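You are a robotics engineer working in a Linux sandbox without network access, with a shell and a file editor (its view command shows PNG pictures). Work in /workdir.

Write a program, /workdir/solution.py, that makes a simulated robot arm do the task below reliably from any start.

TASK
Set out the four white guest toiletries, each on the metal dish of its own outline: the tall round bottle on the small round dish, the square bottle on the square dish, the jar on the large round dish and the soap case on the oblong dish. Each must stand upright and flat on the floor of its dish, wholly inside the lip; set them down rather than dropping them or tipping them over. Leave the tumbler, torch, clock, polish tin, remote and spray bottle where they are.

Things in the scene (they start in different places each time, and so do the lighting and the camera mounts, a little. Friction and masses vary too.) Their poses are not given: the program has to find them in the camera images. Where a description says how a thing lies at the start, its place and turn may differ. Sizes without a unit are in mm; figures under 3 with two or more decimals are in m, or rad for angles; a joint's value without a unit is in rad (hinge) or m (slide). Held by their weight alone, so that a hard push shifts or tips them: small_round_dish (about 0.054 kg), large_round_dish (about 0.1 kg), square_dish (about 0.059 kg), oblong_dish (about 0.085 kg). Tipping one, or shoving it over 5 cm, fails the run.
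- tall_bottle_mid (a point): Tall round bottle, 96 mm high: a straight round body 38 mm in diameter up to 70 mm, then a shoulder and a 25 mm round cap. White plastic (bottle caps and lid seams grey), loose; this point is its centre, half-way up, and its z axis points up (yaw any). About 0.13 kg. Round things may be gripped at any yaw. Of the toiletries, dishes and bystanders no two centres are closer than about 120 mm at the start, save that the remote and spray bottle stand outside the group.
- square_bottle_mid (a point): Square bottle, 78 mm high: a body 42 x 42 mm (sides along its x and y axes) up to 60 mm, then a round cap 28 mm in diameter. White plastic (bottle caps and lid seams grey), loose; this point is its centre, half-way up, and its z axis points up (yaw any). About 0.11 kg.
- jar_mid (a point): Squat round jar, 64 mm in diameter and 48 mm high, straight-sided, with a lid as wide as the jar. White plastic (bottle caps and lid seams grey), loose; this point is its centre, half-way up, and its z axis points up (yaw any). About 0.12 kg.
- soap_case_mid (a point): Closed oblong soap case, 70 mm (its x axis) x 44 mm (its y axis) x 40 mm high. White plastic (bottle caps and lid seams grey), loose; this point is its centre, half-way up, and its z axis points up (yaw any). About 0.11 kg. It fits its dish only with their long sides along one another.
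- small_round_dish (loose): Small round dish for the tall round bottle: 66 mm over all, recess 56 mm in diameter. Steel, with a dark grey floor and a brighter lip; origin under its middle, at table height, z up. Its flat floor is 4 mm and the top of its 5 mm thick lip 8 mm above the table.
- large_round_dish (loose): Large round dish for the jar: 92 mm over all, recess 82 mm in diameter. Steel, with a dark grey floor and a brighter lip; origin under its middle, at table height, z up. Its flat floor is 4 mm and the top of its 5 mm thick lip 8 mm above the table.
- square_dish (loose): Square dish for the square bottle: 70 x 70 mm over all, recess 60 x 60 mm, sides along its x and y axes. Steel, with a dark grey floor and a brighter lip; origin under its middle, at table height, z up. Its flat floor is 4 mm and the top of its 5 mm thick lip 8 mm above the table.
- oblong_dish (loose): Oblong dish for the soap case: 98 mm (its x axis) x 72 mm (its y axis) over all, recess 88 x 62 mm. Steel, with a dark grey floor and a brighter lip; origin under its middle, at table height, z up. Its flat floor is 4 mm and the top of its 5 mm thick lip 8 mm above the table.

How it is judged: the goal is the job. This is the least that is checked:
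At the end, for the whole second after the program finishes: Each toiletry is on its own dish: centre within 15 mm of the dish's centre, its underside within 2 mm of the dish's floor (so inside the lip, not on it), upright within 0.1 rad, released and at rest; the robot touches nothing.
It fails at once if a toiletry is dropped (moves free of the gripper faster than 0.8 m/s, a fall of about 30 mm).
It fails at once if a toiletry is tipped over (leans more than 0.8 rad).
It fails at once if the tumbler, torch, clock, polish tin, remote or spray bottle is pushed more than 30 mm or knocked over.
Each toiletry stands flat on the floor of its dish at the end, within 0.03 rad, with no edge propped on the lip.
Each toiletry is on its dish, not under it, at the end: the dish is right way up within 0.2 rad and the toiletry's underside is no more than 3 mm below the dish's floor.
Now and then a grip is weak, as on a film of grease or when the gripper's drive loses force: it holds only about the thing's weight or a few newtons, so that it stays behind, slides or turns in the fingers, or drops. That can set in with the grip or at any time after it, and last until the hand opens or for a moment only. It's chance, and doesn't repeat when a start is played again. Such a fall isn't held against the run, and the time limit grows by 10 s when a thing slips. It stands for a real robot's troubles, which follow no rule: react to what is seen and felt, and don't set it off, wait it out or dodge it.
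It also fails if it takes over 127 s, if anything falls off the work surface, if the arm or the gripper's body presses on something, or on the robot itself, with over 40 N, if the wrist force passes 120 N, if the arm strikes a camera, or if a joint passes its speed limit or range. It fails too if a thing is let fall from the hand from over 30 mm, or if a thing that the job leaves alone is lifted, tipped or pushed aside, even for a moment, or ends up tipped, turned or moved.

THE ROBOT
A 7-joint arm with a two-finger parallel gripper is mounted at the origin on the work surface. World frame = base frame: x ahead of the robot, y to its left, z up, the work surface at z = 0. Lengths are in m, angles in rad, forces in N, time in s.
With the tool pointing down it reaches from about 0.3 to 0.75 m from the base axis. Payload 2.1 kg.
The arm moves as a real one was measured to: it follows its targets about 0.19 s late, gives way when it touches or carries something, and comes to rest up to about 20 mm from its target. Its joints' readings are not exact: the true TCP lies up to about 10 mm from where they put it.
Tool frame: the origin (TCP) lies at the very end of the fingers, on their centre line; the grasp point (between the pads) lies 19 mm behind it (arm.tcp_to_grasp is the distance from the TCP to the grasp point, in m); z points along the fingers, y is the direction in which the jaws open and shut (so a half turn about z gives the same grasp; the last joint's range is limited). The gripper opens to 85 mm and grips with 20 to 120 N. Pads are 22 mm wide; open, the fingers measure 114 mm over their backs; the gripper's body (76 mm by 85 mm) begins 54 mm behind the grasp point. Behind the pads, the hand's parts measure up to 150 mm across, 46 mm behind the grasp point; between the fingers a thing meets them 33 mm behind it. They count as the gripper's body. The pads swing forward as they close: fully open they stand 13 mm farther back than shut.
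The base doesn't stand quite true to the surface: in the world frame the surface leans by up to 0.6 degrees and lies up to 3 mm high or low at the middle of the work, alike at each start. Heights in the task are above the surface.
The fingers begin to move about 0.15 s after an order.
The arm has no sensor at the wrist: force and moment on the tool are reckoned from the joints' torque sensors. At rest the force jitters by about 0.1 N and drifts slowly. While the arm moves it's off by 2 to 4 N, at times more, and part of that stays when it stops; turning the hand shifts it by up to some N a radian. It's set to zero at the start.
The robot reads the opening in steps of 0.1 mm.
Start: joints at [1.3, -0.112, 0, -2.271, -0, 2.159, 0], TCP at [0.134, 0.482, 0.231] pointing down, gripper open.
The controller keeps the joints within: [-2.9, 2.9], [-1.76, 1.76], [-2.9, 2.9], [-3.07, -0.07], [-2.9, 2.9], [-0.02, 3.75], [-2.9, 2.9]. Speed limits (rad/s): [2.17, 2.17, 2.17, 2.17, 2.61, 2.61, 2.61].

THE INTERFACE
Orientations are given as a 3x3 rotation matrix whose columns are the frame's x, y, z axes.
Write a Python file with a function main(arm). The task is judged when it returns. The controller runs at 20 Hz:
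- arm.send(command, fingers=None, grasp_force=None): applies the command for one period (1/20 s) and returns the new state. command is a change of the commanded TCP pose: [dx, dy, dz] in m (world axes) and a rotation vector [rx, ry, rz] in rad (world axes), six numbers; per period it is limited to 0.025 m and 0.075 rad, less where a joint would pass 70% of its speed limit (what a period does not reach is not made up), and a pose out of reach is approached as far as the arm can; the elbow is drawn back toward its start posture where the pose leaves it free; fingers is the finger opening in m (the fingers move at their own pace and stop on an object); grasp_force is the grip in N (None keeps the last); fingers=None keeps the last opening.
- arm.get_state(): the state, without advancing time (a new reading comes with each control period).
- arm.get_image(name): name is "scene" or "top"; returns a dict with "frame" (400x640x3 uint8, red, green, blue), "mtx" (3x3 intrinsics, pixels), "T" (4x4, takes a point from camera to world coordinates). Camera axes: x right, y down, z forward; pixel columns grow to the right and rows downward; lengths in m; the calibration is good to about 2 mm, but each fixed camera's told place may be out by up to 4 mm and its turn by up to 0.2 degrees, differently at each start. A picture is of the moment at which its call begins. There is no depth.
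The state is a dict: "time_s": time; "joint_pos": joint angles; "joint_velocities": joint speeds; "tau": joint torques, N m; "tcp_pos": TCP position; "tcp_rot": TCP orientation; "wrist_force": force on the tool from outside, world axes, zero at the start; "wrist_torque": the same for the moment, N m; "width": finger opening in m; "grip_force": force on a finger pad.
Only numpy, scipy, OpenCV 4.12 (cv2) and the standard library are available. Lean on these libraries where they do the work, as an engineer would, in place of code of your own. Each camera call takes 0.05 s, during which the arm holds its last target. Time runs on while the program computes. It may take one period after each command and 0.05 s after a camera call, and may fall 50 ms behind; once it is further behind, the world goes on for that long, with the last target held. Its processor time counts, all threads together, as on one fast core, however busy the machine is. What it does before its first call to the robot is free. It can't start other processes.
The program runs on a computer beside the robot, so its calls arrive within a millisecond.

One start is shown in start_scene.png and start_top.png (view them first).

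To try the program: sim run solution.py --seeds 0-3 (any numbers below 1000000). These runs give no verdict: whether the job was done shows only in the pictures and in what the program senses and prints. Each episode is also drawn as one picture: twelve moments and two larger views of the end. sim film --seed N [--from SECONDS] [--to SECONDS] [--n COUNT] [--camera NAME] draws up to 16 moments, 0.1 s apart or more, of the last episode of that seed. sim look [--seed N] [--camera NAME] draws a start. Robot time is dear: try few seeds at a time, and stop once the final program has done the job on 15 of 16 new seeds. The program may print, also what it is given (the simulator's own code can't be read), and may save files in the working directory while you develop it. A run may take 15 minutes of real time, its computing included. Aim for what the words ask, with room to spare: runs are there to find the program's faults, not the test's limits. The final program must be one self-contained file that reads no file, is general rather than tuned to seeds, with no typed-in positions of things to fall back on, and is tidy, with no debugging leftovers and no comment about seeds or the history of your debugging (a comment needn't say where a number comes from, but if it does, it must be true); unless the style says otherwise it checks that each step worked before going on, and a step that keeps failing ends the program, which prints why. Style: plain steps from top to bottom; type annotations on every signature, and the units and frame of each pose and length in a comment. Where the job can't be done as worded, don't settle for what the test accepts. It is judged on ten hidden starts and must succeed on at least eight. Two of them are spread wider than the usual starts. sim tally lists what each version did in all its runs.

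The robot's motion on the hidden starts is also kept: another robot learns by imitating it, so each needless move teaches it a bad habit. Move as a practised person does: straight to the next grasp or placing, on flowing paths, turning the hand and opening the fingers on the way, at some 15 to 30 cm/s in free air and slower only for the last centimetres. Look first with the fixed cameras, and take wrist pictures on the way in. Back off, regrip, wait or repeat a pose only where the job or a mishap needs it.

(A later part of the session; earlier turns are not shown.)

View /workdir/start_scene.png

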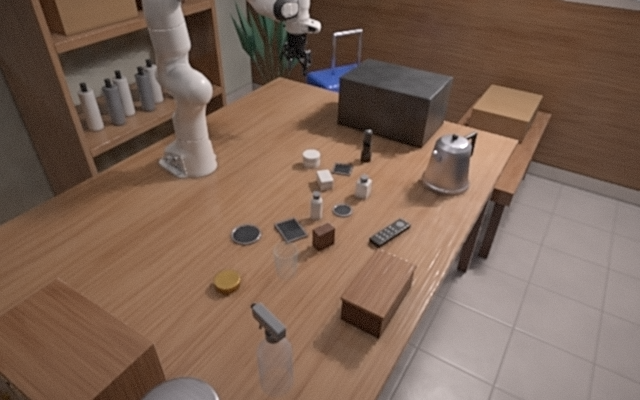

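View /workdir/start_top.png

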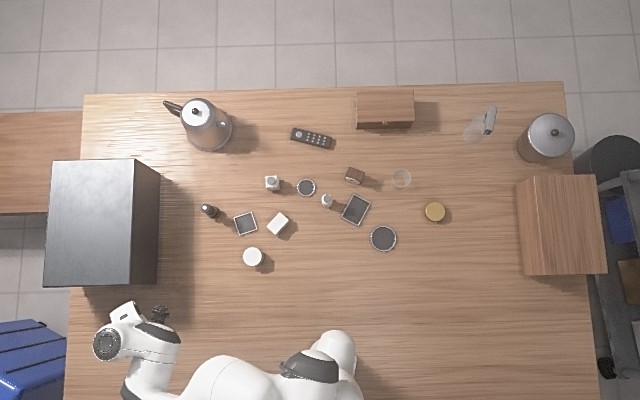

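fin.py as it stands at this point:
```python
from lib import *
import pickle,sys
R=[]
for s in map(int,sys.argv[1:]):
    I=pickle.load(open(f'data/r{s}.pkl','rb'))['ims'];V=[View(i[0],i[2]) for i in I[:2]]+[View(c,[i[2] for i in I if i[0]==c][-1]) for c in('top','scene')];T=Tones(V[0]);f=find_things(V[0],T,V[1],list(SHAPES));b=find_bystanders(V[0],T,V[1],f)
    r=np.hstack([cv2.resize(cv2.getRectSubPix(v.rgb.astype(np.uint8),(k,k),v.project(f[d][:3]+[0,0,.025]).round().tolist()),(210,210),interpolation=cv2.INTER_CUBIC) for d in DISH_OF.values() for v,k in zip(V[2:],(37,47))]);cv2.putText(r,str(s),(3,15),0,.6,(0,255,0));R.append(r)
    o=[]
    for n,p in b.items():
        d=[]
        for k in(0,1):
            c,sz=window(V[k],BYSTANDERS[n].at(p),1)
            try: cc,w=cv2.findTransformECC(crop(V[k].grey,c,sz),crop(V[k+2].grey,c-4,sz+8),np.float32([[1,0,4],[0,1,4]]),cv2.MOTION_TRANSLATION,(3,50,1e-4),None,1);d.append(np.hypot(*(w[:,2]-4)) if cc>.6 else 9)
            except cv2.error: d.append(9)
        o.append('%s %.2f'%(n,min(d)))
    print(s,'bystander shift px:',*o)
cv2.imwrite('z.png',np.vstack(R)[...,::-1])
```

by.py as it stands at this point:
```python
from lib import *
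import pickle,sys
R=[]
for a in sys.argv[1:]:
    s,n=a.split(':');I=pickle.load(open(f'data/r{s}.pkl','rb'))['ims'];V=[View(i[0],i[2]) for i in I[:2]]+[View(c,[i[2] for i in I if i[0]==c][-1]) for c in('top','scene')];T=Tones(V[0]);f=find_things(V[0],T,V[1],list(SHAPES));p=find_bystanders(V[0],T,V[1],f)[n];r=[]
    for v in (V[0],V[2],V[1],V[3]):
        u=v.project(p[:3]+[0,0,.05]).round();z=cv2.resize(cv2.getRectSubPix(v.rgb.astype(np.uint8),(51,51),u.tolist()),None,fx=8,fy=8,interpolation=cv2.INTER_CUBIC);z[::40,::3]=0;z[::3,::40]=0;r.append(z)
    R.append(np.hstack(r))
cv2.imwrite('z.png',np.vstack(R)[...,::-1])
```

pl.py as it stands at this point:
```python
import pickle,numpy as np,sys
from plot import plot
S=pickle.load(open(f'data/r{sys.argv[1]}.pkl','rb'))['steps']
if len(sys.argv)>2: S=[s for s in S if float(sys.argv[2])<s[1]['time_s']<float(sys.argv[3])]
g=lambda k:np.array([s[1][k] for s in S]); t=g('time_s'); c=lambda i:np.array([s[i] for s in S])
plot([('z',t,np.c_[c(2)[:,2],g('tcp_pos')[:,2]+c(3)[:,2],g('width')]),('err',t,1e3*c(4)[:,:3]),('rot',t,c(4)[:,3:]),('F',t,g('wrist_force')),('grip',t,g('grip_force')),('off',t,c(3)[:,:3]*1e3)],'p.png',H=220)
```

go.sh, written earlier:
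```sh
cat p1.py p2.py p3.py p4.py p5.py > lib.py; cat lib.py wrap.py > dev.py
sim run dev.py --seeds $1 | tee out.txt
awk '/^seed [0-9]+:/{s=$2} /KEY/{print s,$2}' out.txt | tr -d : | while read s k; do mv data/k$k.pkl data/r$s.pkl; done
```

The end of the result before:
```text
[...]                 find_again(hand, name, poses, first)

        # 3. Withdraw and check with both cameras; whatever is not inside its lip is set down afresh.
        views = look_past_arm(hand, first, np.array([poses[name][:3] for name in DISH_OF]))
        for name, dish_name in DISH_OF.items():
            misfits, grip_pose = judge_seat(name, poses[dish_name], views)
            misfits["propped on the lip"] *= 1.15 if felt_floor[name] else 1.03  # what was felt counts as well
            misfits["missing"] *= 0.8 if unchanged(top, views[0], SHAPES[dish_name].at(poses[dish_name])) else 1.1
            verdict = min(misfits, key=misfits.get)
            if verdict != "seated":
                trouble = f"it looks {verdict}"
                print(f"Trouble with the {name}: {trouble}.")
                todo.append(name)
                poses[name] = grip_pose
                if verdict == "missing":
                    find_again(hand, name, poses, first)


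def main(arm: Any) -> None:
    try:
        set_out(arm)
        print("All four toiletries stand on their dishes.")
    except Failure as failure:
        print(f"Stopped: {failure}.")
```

```bash
cd /workdir && bash go.sh 408-413 | grep -v -e drawn -e printed -e KEY; md5sum solution.py; python3 fin.py $(seq 408 413)
```

View /workdir/z.png

```text
seed 408: ran (37.36 s, 1.36 s of it while the program computed)
  peaks (forces smoothed over 0.04 s; joint_speed as a share of its limit): {'wrist_N': 7.6, 'joint_speed': 0.35}
    square bottle w42 clr [ 41.4 100. ] touch [-1.2 -0.4  1.9] load [2.2 1.2] True
    tall bottle w38 clr [22.2 41.5] touch [ 0.5 -1.6 -0. ] load [-0.2  1. ] True
    soap case w44 clr [35.9 31.4] touch [ 0.3  0.  -0.9] load [0.1 0.4] True
    jar w64 clr [33.3 47.7] touch [-1.3  0.4 -1.1] load [-0.5  0.3] True
    FINAL tall bottle [ 2.4 -3.7  0. ] [1.11, 2.41]
    FINAL square bottle [-5.3  0.8 38.6] [0.98, 1.67]
    FINAL jar [1.3 0.4 0. ] [inf, 3.81]
    FINAL soap case [ 2.1 -2.7  3.2] [inf, 2.19]
    All four toiletries stand on their dishes.
    weak []
seed 409: ran (33.97 s, 1.27 s of it while the program computed)
  peaks (forces smoothed over 0.04 s; joint_speed as a share of its limit): {'wrist_N': 9.15, 'joint_speed': 0.5}
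    square bottle w42 clr [100.  73.] touch [-0.6 -0.9 -0.9] load [-0.4  0.3] True
    jar w64 clr [23.8 47. ] touch [ 1.  -0.  -1.7] load [-0.8  0.3] True
    tall bottle w38 clr [50.4 67.5] touch [ 0.6  0.8 -0.3] load [ 1.7 -0.3] True
    soap case w44 clr [ 94.8 100. ] touch [-1.3 -2.1 -1.3] load [-0.2  0.4] True
    FINAL tall bottle [-9.2  1.4  0. ] [1.05, 1.44]
    FINAL square bottle [-2.7 -1.  14.9] [1.06, 1.72]
    FINAL jar [ 3.3 -0.5  0. ] [inf, 2.48]
    FINAL soap case [ 1.3  0.5 15.3] [inf, 1.86]
    All four toiletries stand on their dishes.
    weak []
seed 410: ran (33.87 s, 1.37 s of it while the program computed)
  peaks (forces smoothed over 0.04 s; joint_speed as a share of its limit): {'wrist_N': 8.87, 'joint_speed': 0.52}
    square bottle w42 clr [100.   45.3] touch [ 1.1  0.3 -0.5] load [0.4 1.1] True
    tall bottle w38 clr [34.5 64.3] touch [-0.3  0.3 -0.4] load [-0.6  0.4] True
    soap case w44 clr [47.6 83.2] touch [-0.5  0.9 -1. ] load [-0.4  1.3] True
    jar w64 clr [63.2 32. ] touch [ 0.6 -1.5 -1.2] load [-0.4  0.8] True
    FINAL tall bottle [ 3.8 -1.2  0. ] [1.02, 2.23]
    FINAL square bottle [  0.8  -3.5 -24.4] [1.07, 1.77]
    FINAL jar [ 2.6 -5.6  0. ] [1.04, 1.77]
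    FINAL soap case [ 2.7 -1.1  4.2] [inf, 1.86]
    All four toiletries stand on their dishes.
    weak []
seed 411: ran (33.14 s, 1.34 s of it while the program computed)
  peaks (forces smoothed over 0.04 s; joint_speed as a share of its limit): {'wrist_N': 8.97, 'joint_speed': 0.47}
    tall bottle w38 clr [19.9 59.1] touch [-1.2  1.2 -1.3] load [0.1 0.4] True
    soap case w44 clr [24.8 40.2] touch [-0.8  0.2 -2.7] load [0.6 0.4] True
    jar w64 clr [40.4 76.1] touch [-0.8  0.8 -1. ] load [ 1.1 -0.2] True
    square bottle w42 clr [15.7 53.2] touch [-0.   0.6 -3.4] load [2.4 0.8] True
    FINAL tall bottle [-7.9  3.9  0. ] [1.14, 1.84]
    FINAL square bottle [ 1.5 -0.2 -9.3] [1.06, 2.92]
    FINAL jar [ 0.6 -0.3  0. ] [inf, 4.28]
    FINAL soap case [  2.1  -1.4 -12.6] [inf, 2.94]
    All four toiletries stand on their dishes.
    weak []
seed 412: ran (32.54 s, 1.34 s of it while the program computed)
  peaks (forces smoothed over 0.04 s; joint_speed as a share of its limit): {'wrist_N': 7.55, 'joint_speed': 0.42}
    The grip on the tall bottle gave way; gripping again.
    tall bottle w38 clr [91.6 25.2] touch [ 1.  -0.5  0.9] load [1.4 2.1] True
    soap case w44 clr [26.7 51.8] touch [-2.2  0.8 -1.1] load [0. 0.] True
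    jar w64 clr [41.8 43.4] touch [-2.9 -0.4 -0.3] load [0.1 0.4] True
    square bottle w42 clr [38.6 38.8] touch [-0.3  0.7 -0.8] load [-1.9 -1.7] True
    FINAL tall bottle [1.1 0.2 0. ] [1.1, 2.9]
    FINAL square bottle [  5.    1.  -88.5] [1.09, 1.54]
    FINAL jar [-2.7  0.8  0. ] [inf, 2.26]
    FINAL soap case [-1.8  3.  -7.3] [inf, 3.11]
    All four toiletries stand on their dishes.
    weak [(5.05, 8), (5.1, 6), (5.15, 2), (5.2, 3), (5.25, 5), (5.3, 6), (5.35, 6), (5.4, 6), (5.45, 6), (5.5, 6), (5.55, 7), (5.6, 7)]
seed 413: ran (34.88 s, 1.32 s of it while the program computed)
  peaks (forces smoothed over 0.04 s; joint_speed as a share of its limit): {'wrist_N': 9.59, 'joint_speed': 0.39}
    square bottle w42 clr [100.   18.2] touch [-0.9  0.2 -1. ] load [0.1 2.4] True
    soap case w44 clr [18.7 23.9] touch [ 0.6 -0.3 -0.6] load [-1.1 -0.6] True
    tall bottle w38 clr [28.4 21.7] touch [1.6 0.6 0.3] load [-1.2 -0.8] True
    jar w64 clr [39.2 51.7] touch [-0.5 -1.6 -2.4] load [0.9 1.7] True
    FINAL tall bottle [ 3.4 -1.5  0. ] [1.35, 2.3]
    FINAL square bottle [ -1.9   6.8 -30.1] [0.98, 1.49]
    FINAL jar [-1.5 -2.   0. ] [inf, 2.21]
    FINAL soap case [ 3.  -0.4  1.5] [inf, 1.4]
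    All four toiletries stand on their dishes.
    weak []
6 run
52bfa248aea3bbbd21c0221b7aa344d3  solution.py
408 bystander shift px: polish tin 0.02 remote 0.01 clock 0.03 torch 0.02 tumbler 3.11
409 bystander shift px: polish tin 0.01 remote 0.01 clock 0.05 torch 0.14 tumbler 0.02
410 bystander shift px: polish tin 0.01 remote 0.01 clock 0.02 torch 0.03 tumbler 0.03
411 bystander shift px: polish tin 0.18 remote 0.06 clock 0.09 torch 0.24 tumbler 0.09
412 bystander shift px: polish tin 0.07 remote 0.02 clock 0.10 torch 0.01 tumbler 0.14
413 bystander shift px: polish tin 0.02 remote 0.01 clock 0.02 torch 0.05 tumbler 0.10
```

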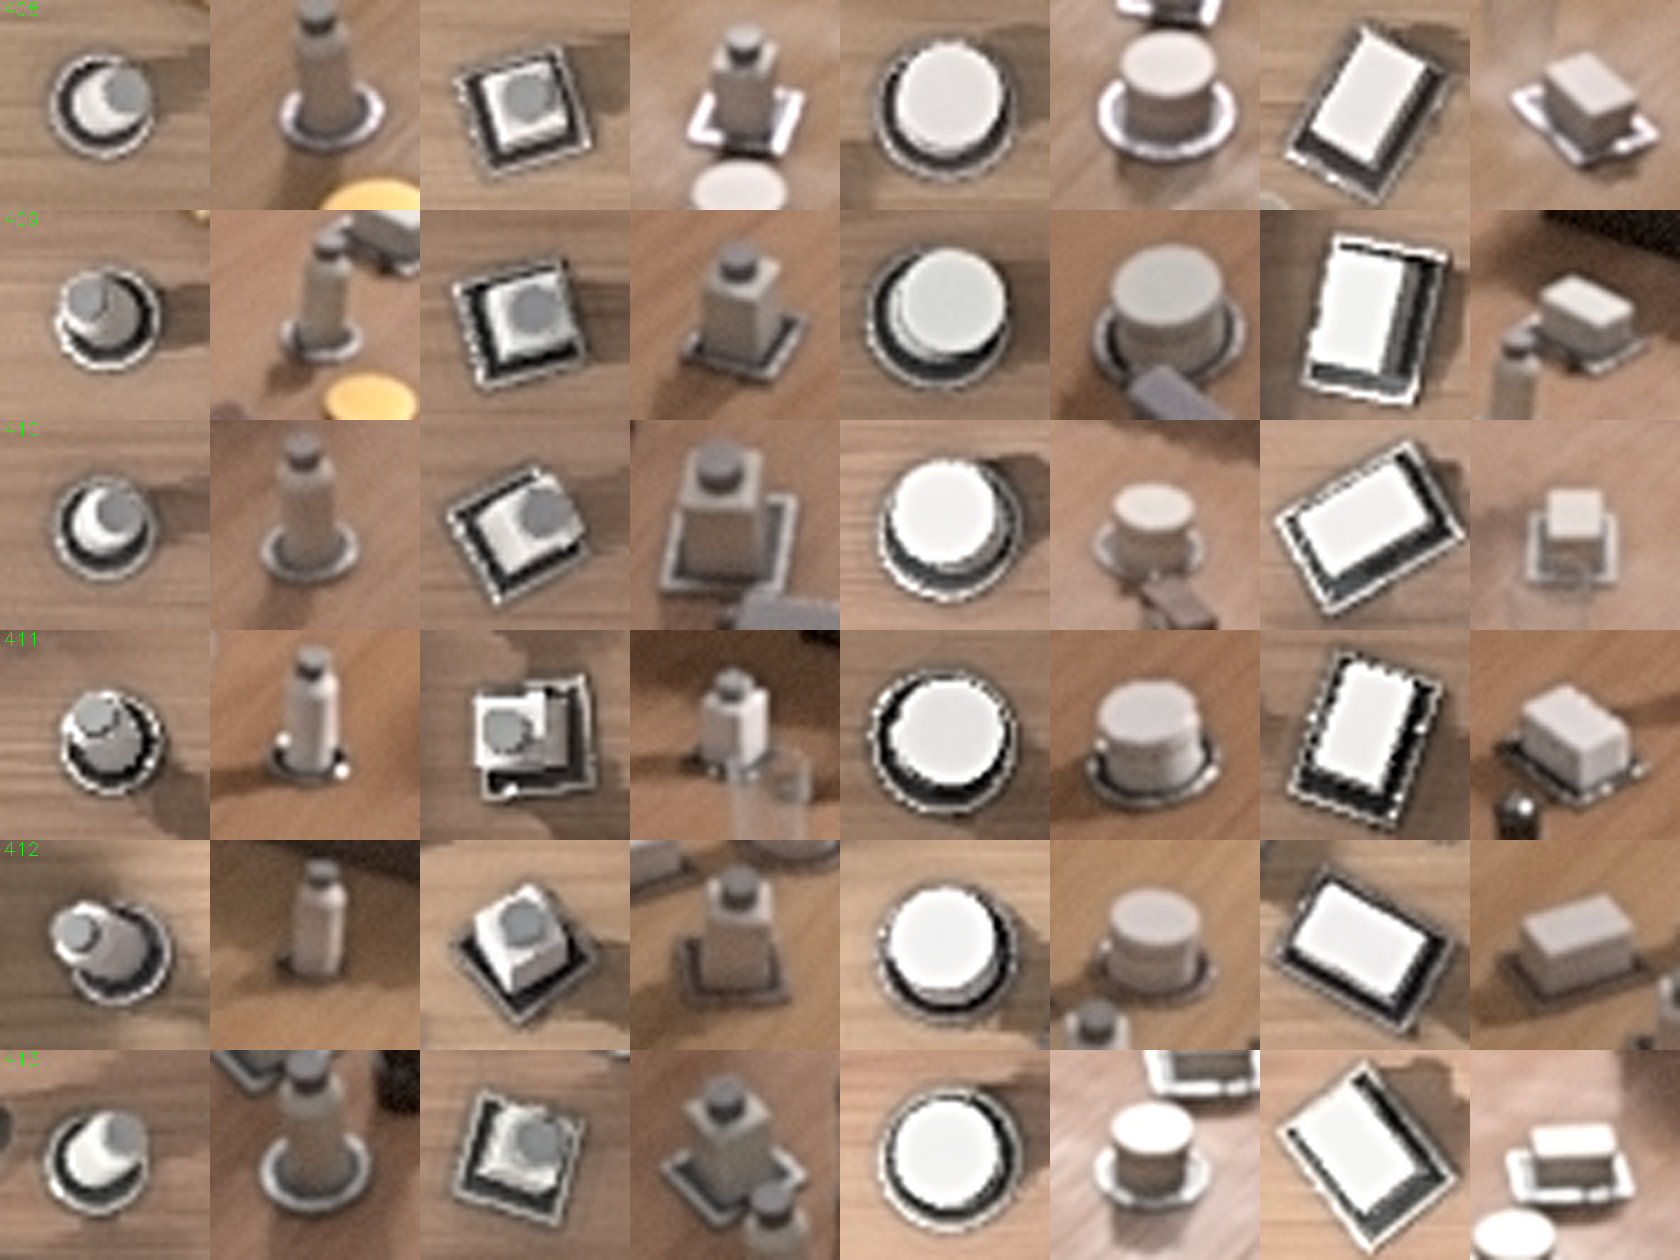

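```bash
cd /workdir && python3 by.py 408:tumbler; cp z.png z1.png; cat fin.py wrap.py; python3 pl.py 408
```

View /workdir/z1.png

```bash
cd /workdir && sim run solution.py --seeds 414-415
```

```text
from lib import *
import pickle,sys
R=[]
for s in map(int,sys.argv[1:]):
    I=pickle.load(open(f'data/r{s}.pkl','rb'))['ims'];V=[View(i[0],i[2]) for i in I[:2]]+[View(c,[i[2] for i in I if i[0]==c][-1]) for c in('top','scene')];T=Tones(V[0]);f=find_things(V[0],T,V[1],list(SHAPES));b=find_bystanders(V[0],T,V[1],f)
    r=np.hstack([cv2.resize(cv2.getRectSubPix(v.rgb.astype(np.uint8),(k,k),v.project(f[d][:3]+[0,0,.025]).round().tolist()),(210,210),interpolation=cv2.INTER_CUBIC) for d in DISH_OF.values() for v,k in zip(V[2:],(37,47))]);cv2.putText(r,str(s),(3,15),0,.6,(0,255,0));R.append(r)
    o=[]
    for n,p in b.items():
        d=[]
        for k in(0,1):
            c,sz=window(V[k],BYSTANDERS[n].at(p),1)
            try: cc,w=cv2.findTransformECC(crop(V[k].grey,c,sz),crop(V[k+2].grey,c-4,sz+8),np.float32([[1,0,4],[0,1,4]]),cv2.MOTION_TRANSLATION,(3,50,1e-4),None,1);d.append(np.hypot(*(w[:,2]-4)) if cc>.6 else 9)
            except cv2.error: d.append(9)
        o.append('%s %.2f'%(n,min(d)))
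    print(s,'bystander shift px:',*o)
cv2.imwrite('z.png',np.vstack(R)[...,::-1])


_main=main;Z={}
INJECT={}
def main(arm):
    import pickle
    np.set_printoptions(precision=1,suppress=True,linewidth=200)
    L={'steps':[],'ims':[]}; H=[]
    oi=Hand.__init__
    def init(self,*a): oi(self,*a); H.append(self)
    Hand.__init__=init
    class P:
        tcp_to_grasp=arm.tcp_to_grasp
        def get_state(s): return arm.get_state()
        def send(s,c,**k):
            if INJECT and H[0].held:
                if H[0].held is not Z.get('h'): Z.update(h=H[0].held,n=Z.get('n',0)+1,t=0)
                Z['t']+=1;a,b=INJECT.get(Z['n'],(0,0))
                if Z['t']==1: Z['w']=arm.get_state()['width']
                if a<=Z['t']<b: k['fingers']=Z['w']+.003
            st=arm.send(c,**k); L['steps'].append((np.array(c),st,H[0].target.copy(),H[0].offset.copy(),H[0].error.copy(),bool(H[0].held) and H[0].opening==0)); return st
        def get_image(s,n):
            st=arm.get_state(); im=arm.get_image(n); L['ims'].append((n,st,im,tuple(H[0].held) if H and H[0].held else None)); return im
    try: _main(P())
    finally:
        print('weak',[(round(s[1]['time_s'],2),round(s[1]['grip_force'])) for a,s in zip(L['steps'],L['steps'][1:]) if s[5] and a[5] and s[1]['grip_force']<35][:12])
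        k=int(L['ims'][0][2]['T'].sum()*1e6)%1000000; print('KEY',k,'t',round(arm.get_state()['time_s'],1)); L['ims']=L['ims'][:2]+L['ims'][2:][-60:]; pickle.dump(L,open(f'data/k{k}.pkl','wb'))

_js=judge_seat
def judge_seat(n,d,V):
    m,p=_js(n,d,V);q=d+[0,0,.004,0];print('FINAL',n,(fit_pose(V[0],SHAPES[n],q)[0]-q)[[0,1,3]]*1e3,[round(v/m['seated'],2) for v in m.values()][1:]);return m,p
_pl=place
def place(h,n,P,g,i):
    if len(P)<13: print('MISSING',set(BYSTANDERS)-set(P))
    ob=obstacles_for(n,P);c=[clearance(np.r_[p[:3]+[0,0,g.height],y][None],hand_boxes(o),ob)[0]*1e3 for p,y,o in((P[n],g.pick_yaw,g.pick_opening),(seat(n,P),g.place_yaw,g.place_opening))]
    sp=h.stop_pressing;h.stop_pressing=lambda:(print(n,'w%.0f'%(g.width*1e3),'clr',np.array(c),'touch',(h.position+turn(g.place_yaw)@i-seat(n,P)[:3])*1e3,'load',h.load_shift[:2]*1e3,end=' '),sp())
    try: r=_pl(h,n,P,g,i)
    finally: del h.stop_pressing
    print(r);return r
```

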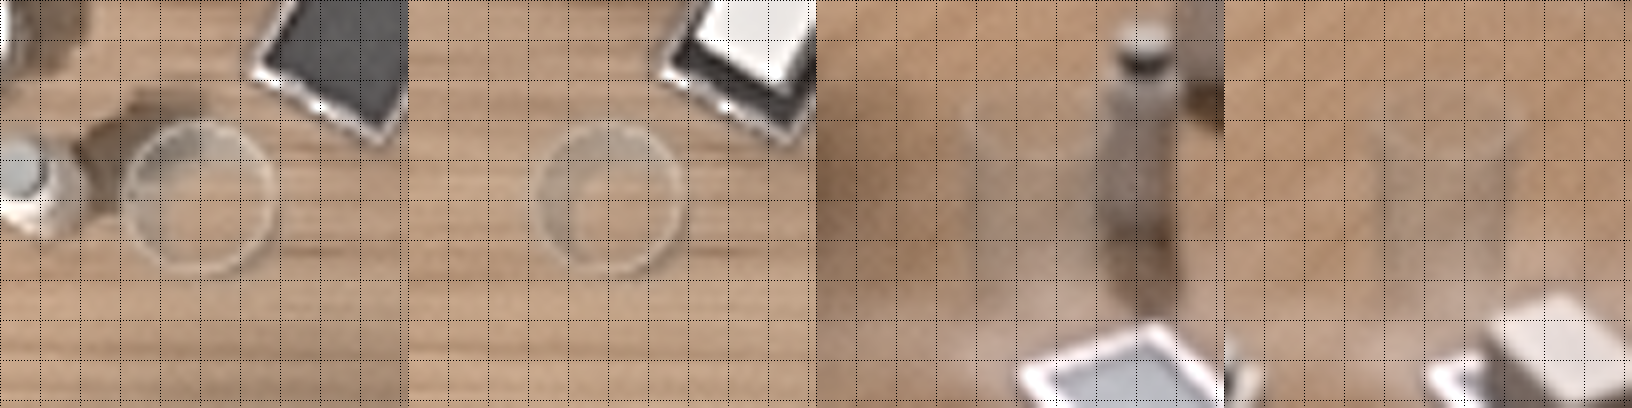

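```text
seed 414: ran (35.02 s, 1.32 s of it while the program computed)
  peaks (forces smoothed over 0.04 s; joint_speed as a share of its limit): {'wrist_N': 7.52, 'joint_speed': 0.44}
  printed:
    All four toiletries stand on their dishes.
seed 415: ran (34.08 s, 1.23 s of it while the program computed)
  peaks (forces smoothed over 0.04 s; joint_speed as a share of its limit): {'wrist_N': 11.22, 'joint_speed': 0.42}
  printed:
    The grip on the tall bottle gave way; gripping again.
    All four toiletries stand on their dishes.
seed 414 drawn, picture: /workdir/pics/film_75_414.png
seed 415 drawn, picture: /workdir/pics/film_75_415.png
2 run
```

```bash
cd /workdir && cat > zz.py <<'E'
from lib import *
import pickle
R=[]
for s,n in((408,'square bottle'),(413,'square bottle'),(409,'tall bottle')):
    I=pickle.load(open(f'data/r{s}.pkl','rb'))['ims'];V=[View(i[0],i[2]) for i in I[:2]]+[View(c,[i[2] for i in I if i[0]==c][-1]) for c in('top','scene')];f=find_things(V[0],Tones(V[0]),V[1],list(SHAPES))
    r=[]
    for k in (0,2,1,3):
        v=V[k];w=37 if k%2==0 else 47
        r.append(cv2.resize(cv2.getRectSubPix(v.rgb.astype(np.uint8),(w,w),v.project(f[DISH_OF[n]][:3]+[0,0,.025]).round().tolist()),(400,400),interpolation=cv2.INTER_CUBIC))
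    R.append(np.hstack(r))
cv2.imwrite('z.png',np.vstack(R)[...,::-1])
E
python3 zz.py; sim tally | tail -30; awk 'length>120' solution.py | wc -l; grep -n -i -e seed -e dbg -e debug solution.py; md5sum solution.py
```

View /workdir/z.png

View /workdir/pics/film_75_414.png

View /workdir/pics/film_75_415.png

```text
versions 1-4: 22 runs
version 5, dev.py: 2 runs, on seeds 1,4; peak wrist force 12 N, highest fall 9 mm
version 6, dev.py: 5 runs, on seeds 5-9; peak wrist force 12 N, highest fall 0 mm
version 7, dev.py: 5 runs, on seeds 6,10-13; peak wrist force 10 N, highest fall 0 mm
version 8, dev.py: 1 runs, on seeds 10; peak wrist force 10 N, highest fall 0 mm
version 9, dev.py: 2 runs, on seeds 14-15; peak wrist force 9 N, highest fall 0 mm
version 10, dev.py: 1 runs, on seeds 10; peak wrist force 10 N, highest fall 0 mm
version 11, dev.py: 2 runs, on seeds 14-15; peak wrist force 11 N, highest fall 129 mm
version 12, dev.py: 5 runs, on seeds 100-104; peak wrist force 11 N, highest fall 0 mm
version 13, dev.py: 6 runs, on seeds 200-205; peak wrist force 10 N, highest fall 0 mm
version 14, dev.py: 8 runs, on seeds 300-307; peak wrist force 12 N, highest fall 0 mm
version 15, dev.py: 14 runs, on seeds 400-413; peak wrist force 10 N, highest fall 0 mm
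version 16, solution.py as it stands: 2 runs, on seeds 414-415; peak wrist force 11 N, highest fall 0 mm
0
52bfa248aea3bbbd21c0221b7aa344d3  solution.py
```

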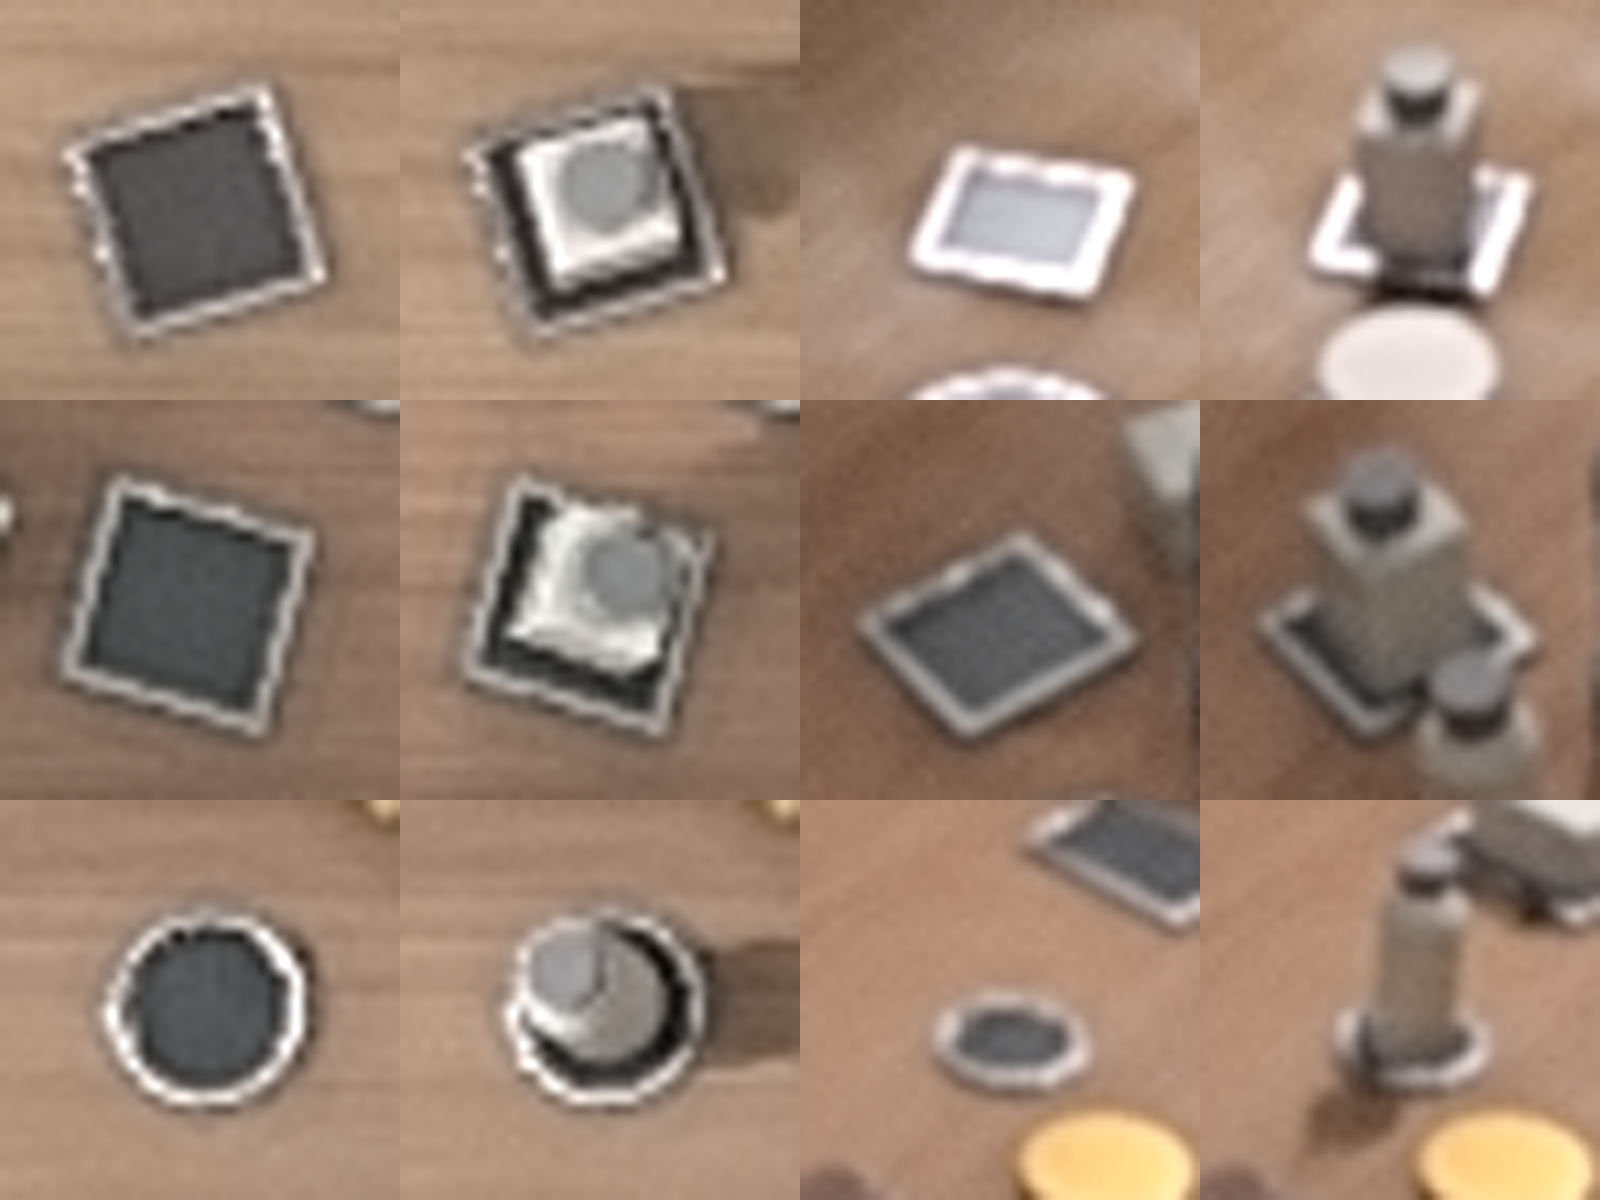

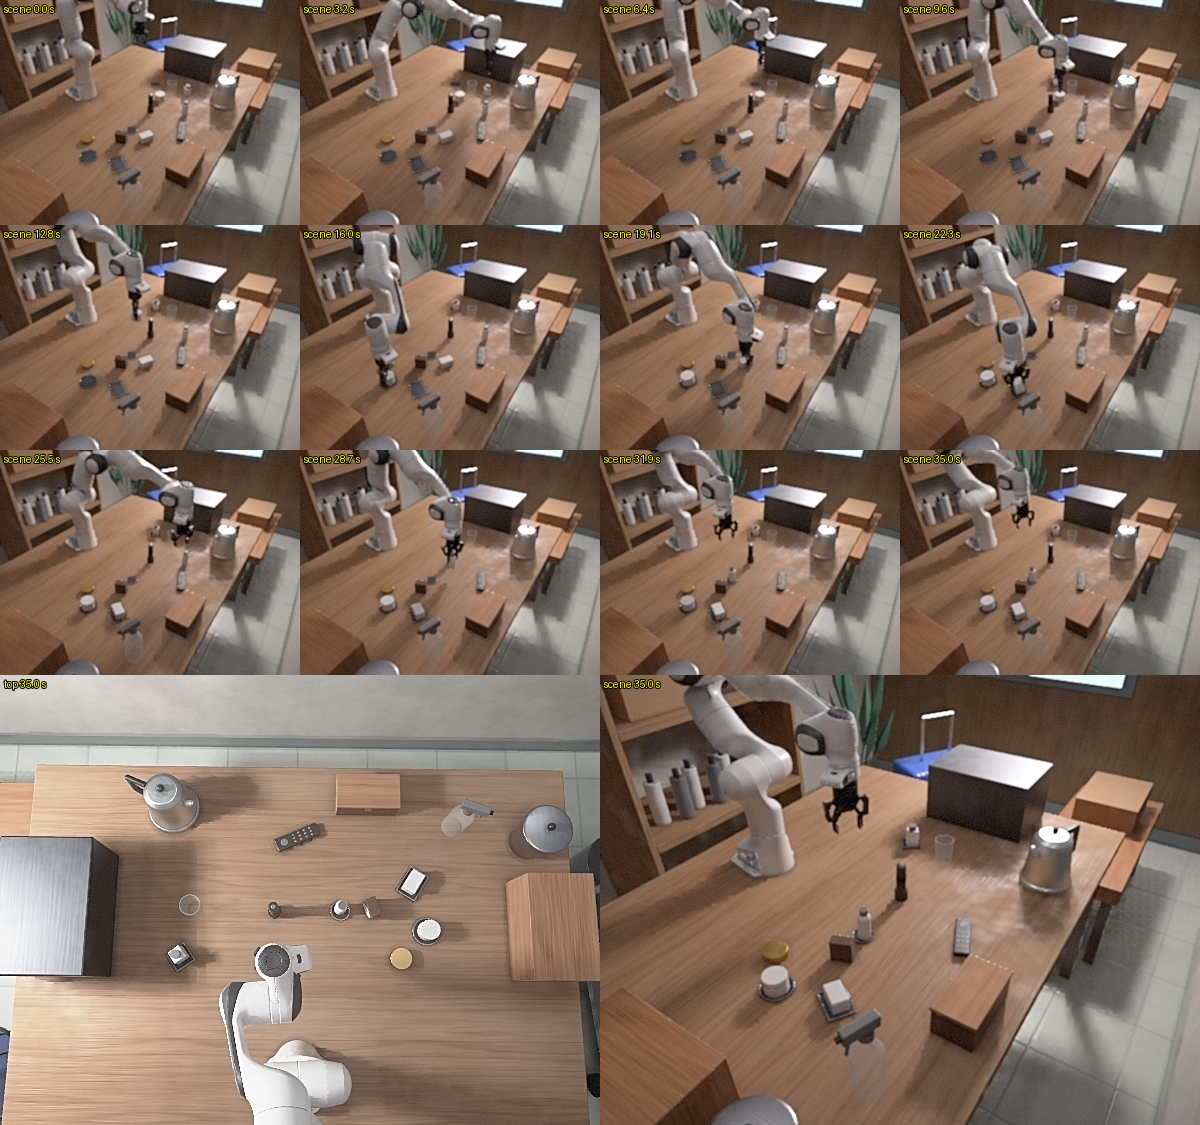

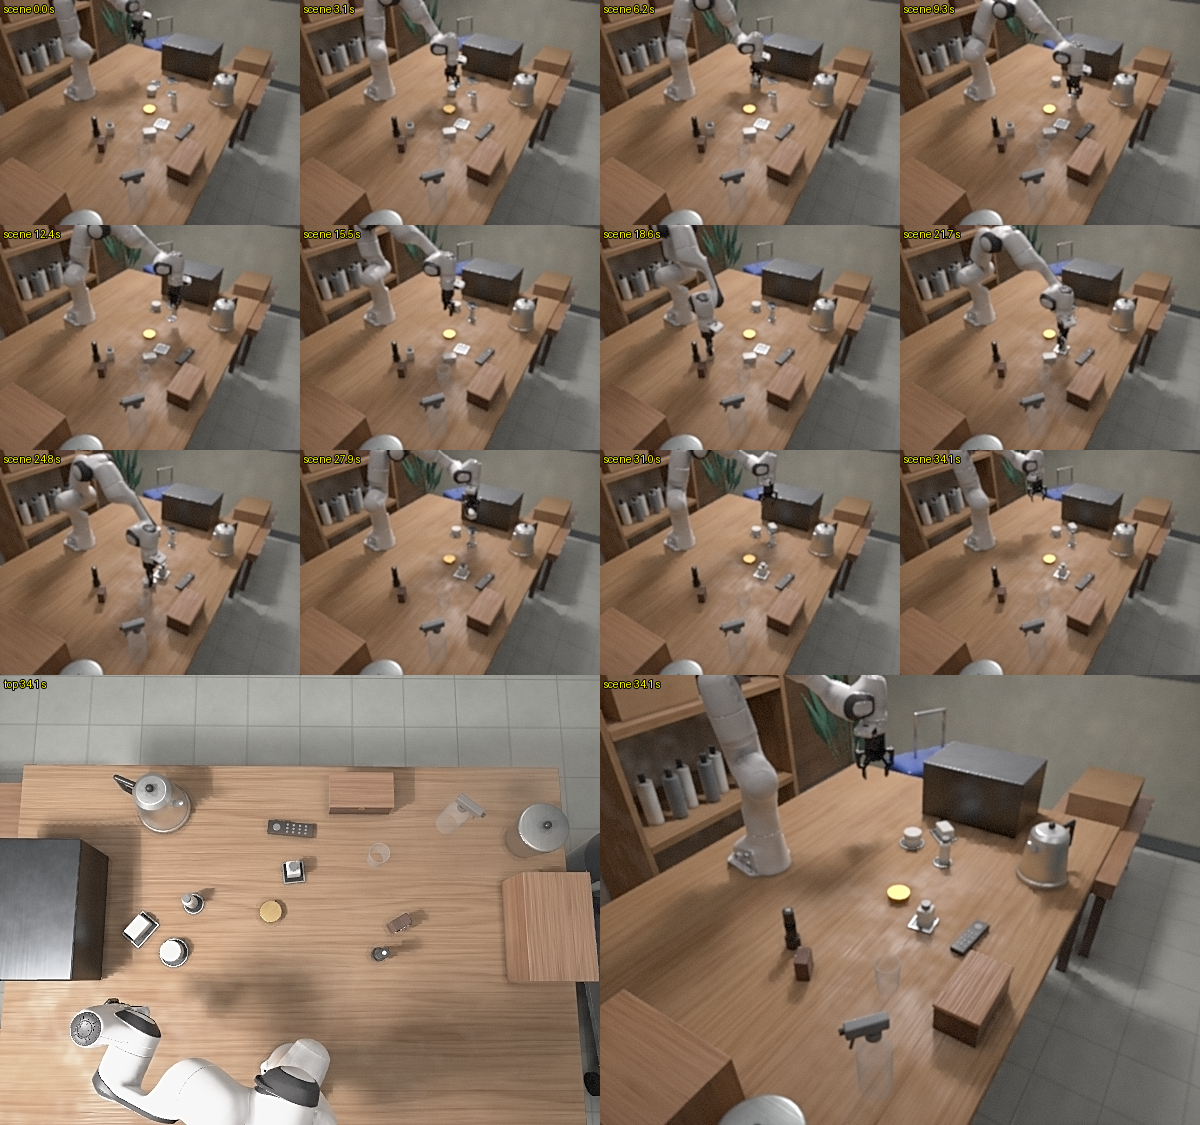

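```bash
cd /workdir && python3 -c "
import cv2,numpy as np
R=[]
for s,P in((414,[(340,909),(179,956),(427,931),(412,883),(864,927),(911,837),(776,983),(836,999)]),(415,[(191,902),(293,870),(174,951),(141,929),(942,853),(924,917),(911,838),(943,832)])):
    im=cv2.imread(f'pics/film_75_{s}.png');R.append(np.hstack([cv2.resize(cv2.getRectSubPix(im,(46,46),p),(210,210),interpolation=cv2.INTER_CUBIC) for p in P]))
cv2.imwrite('z.png',np.vstack(R))"
```

View /workdir/z.png

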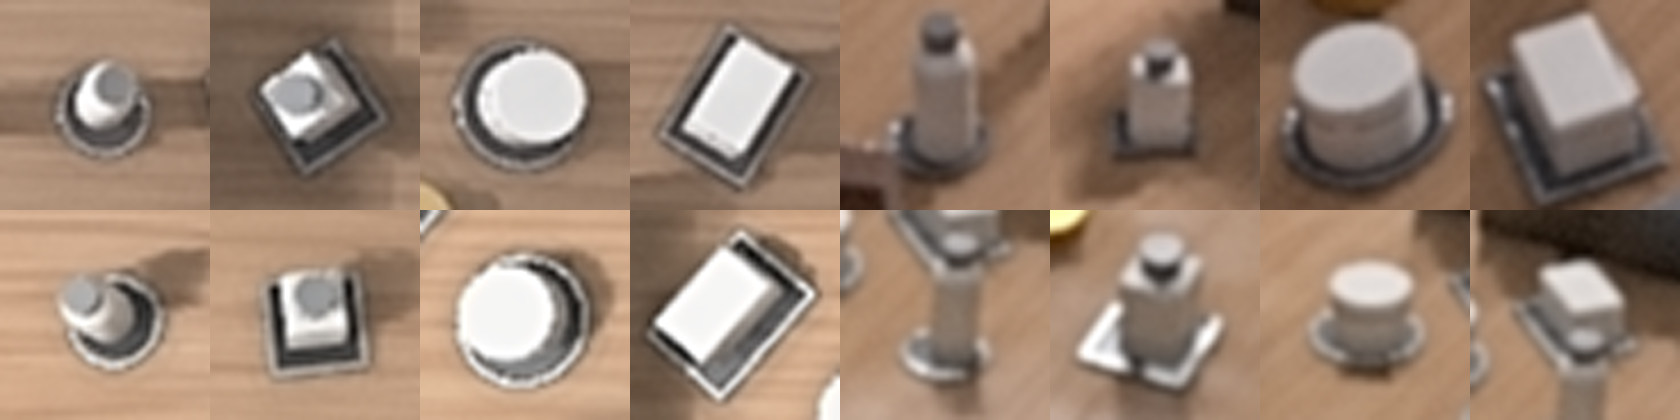

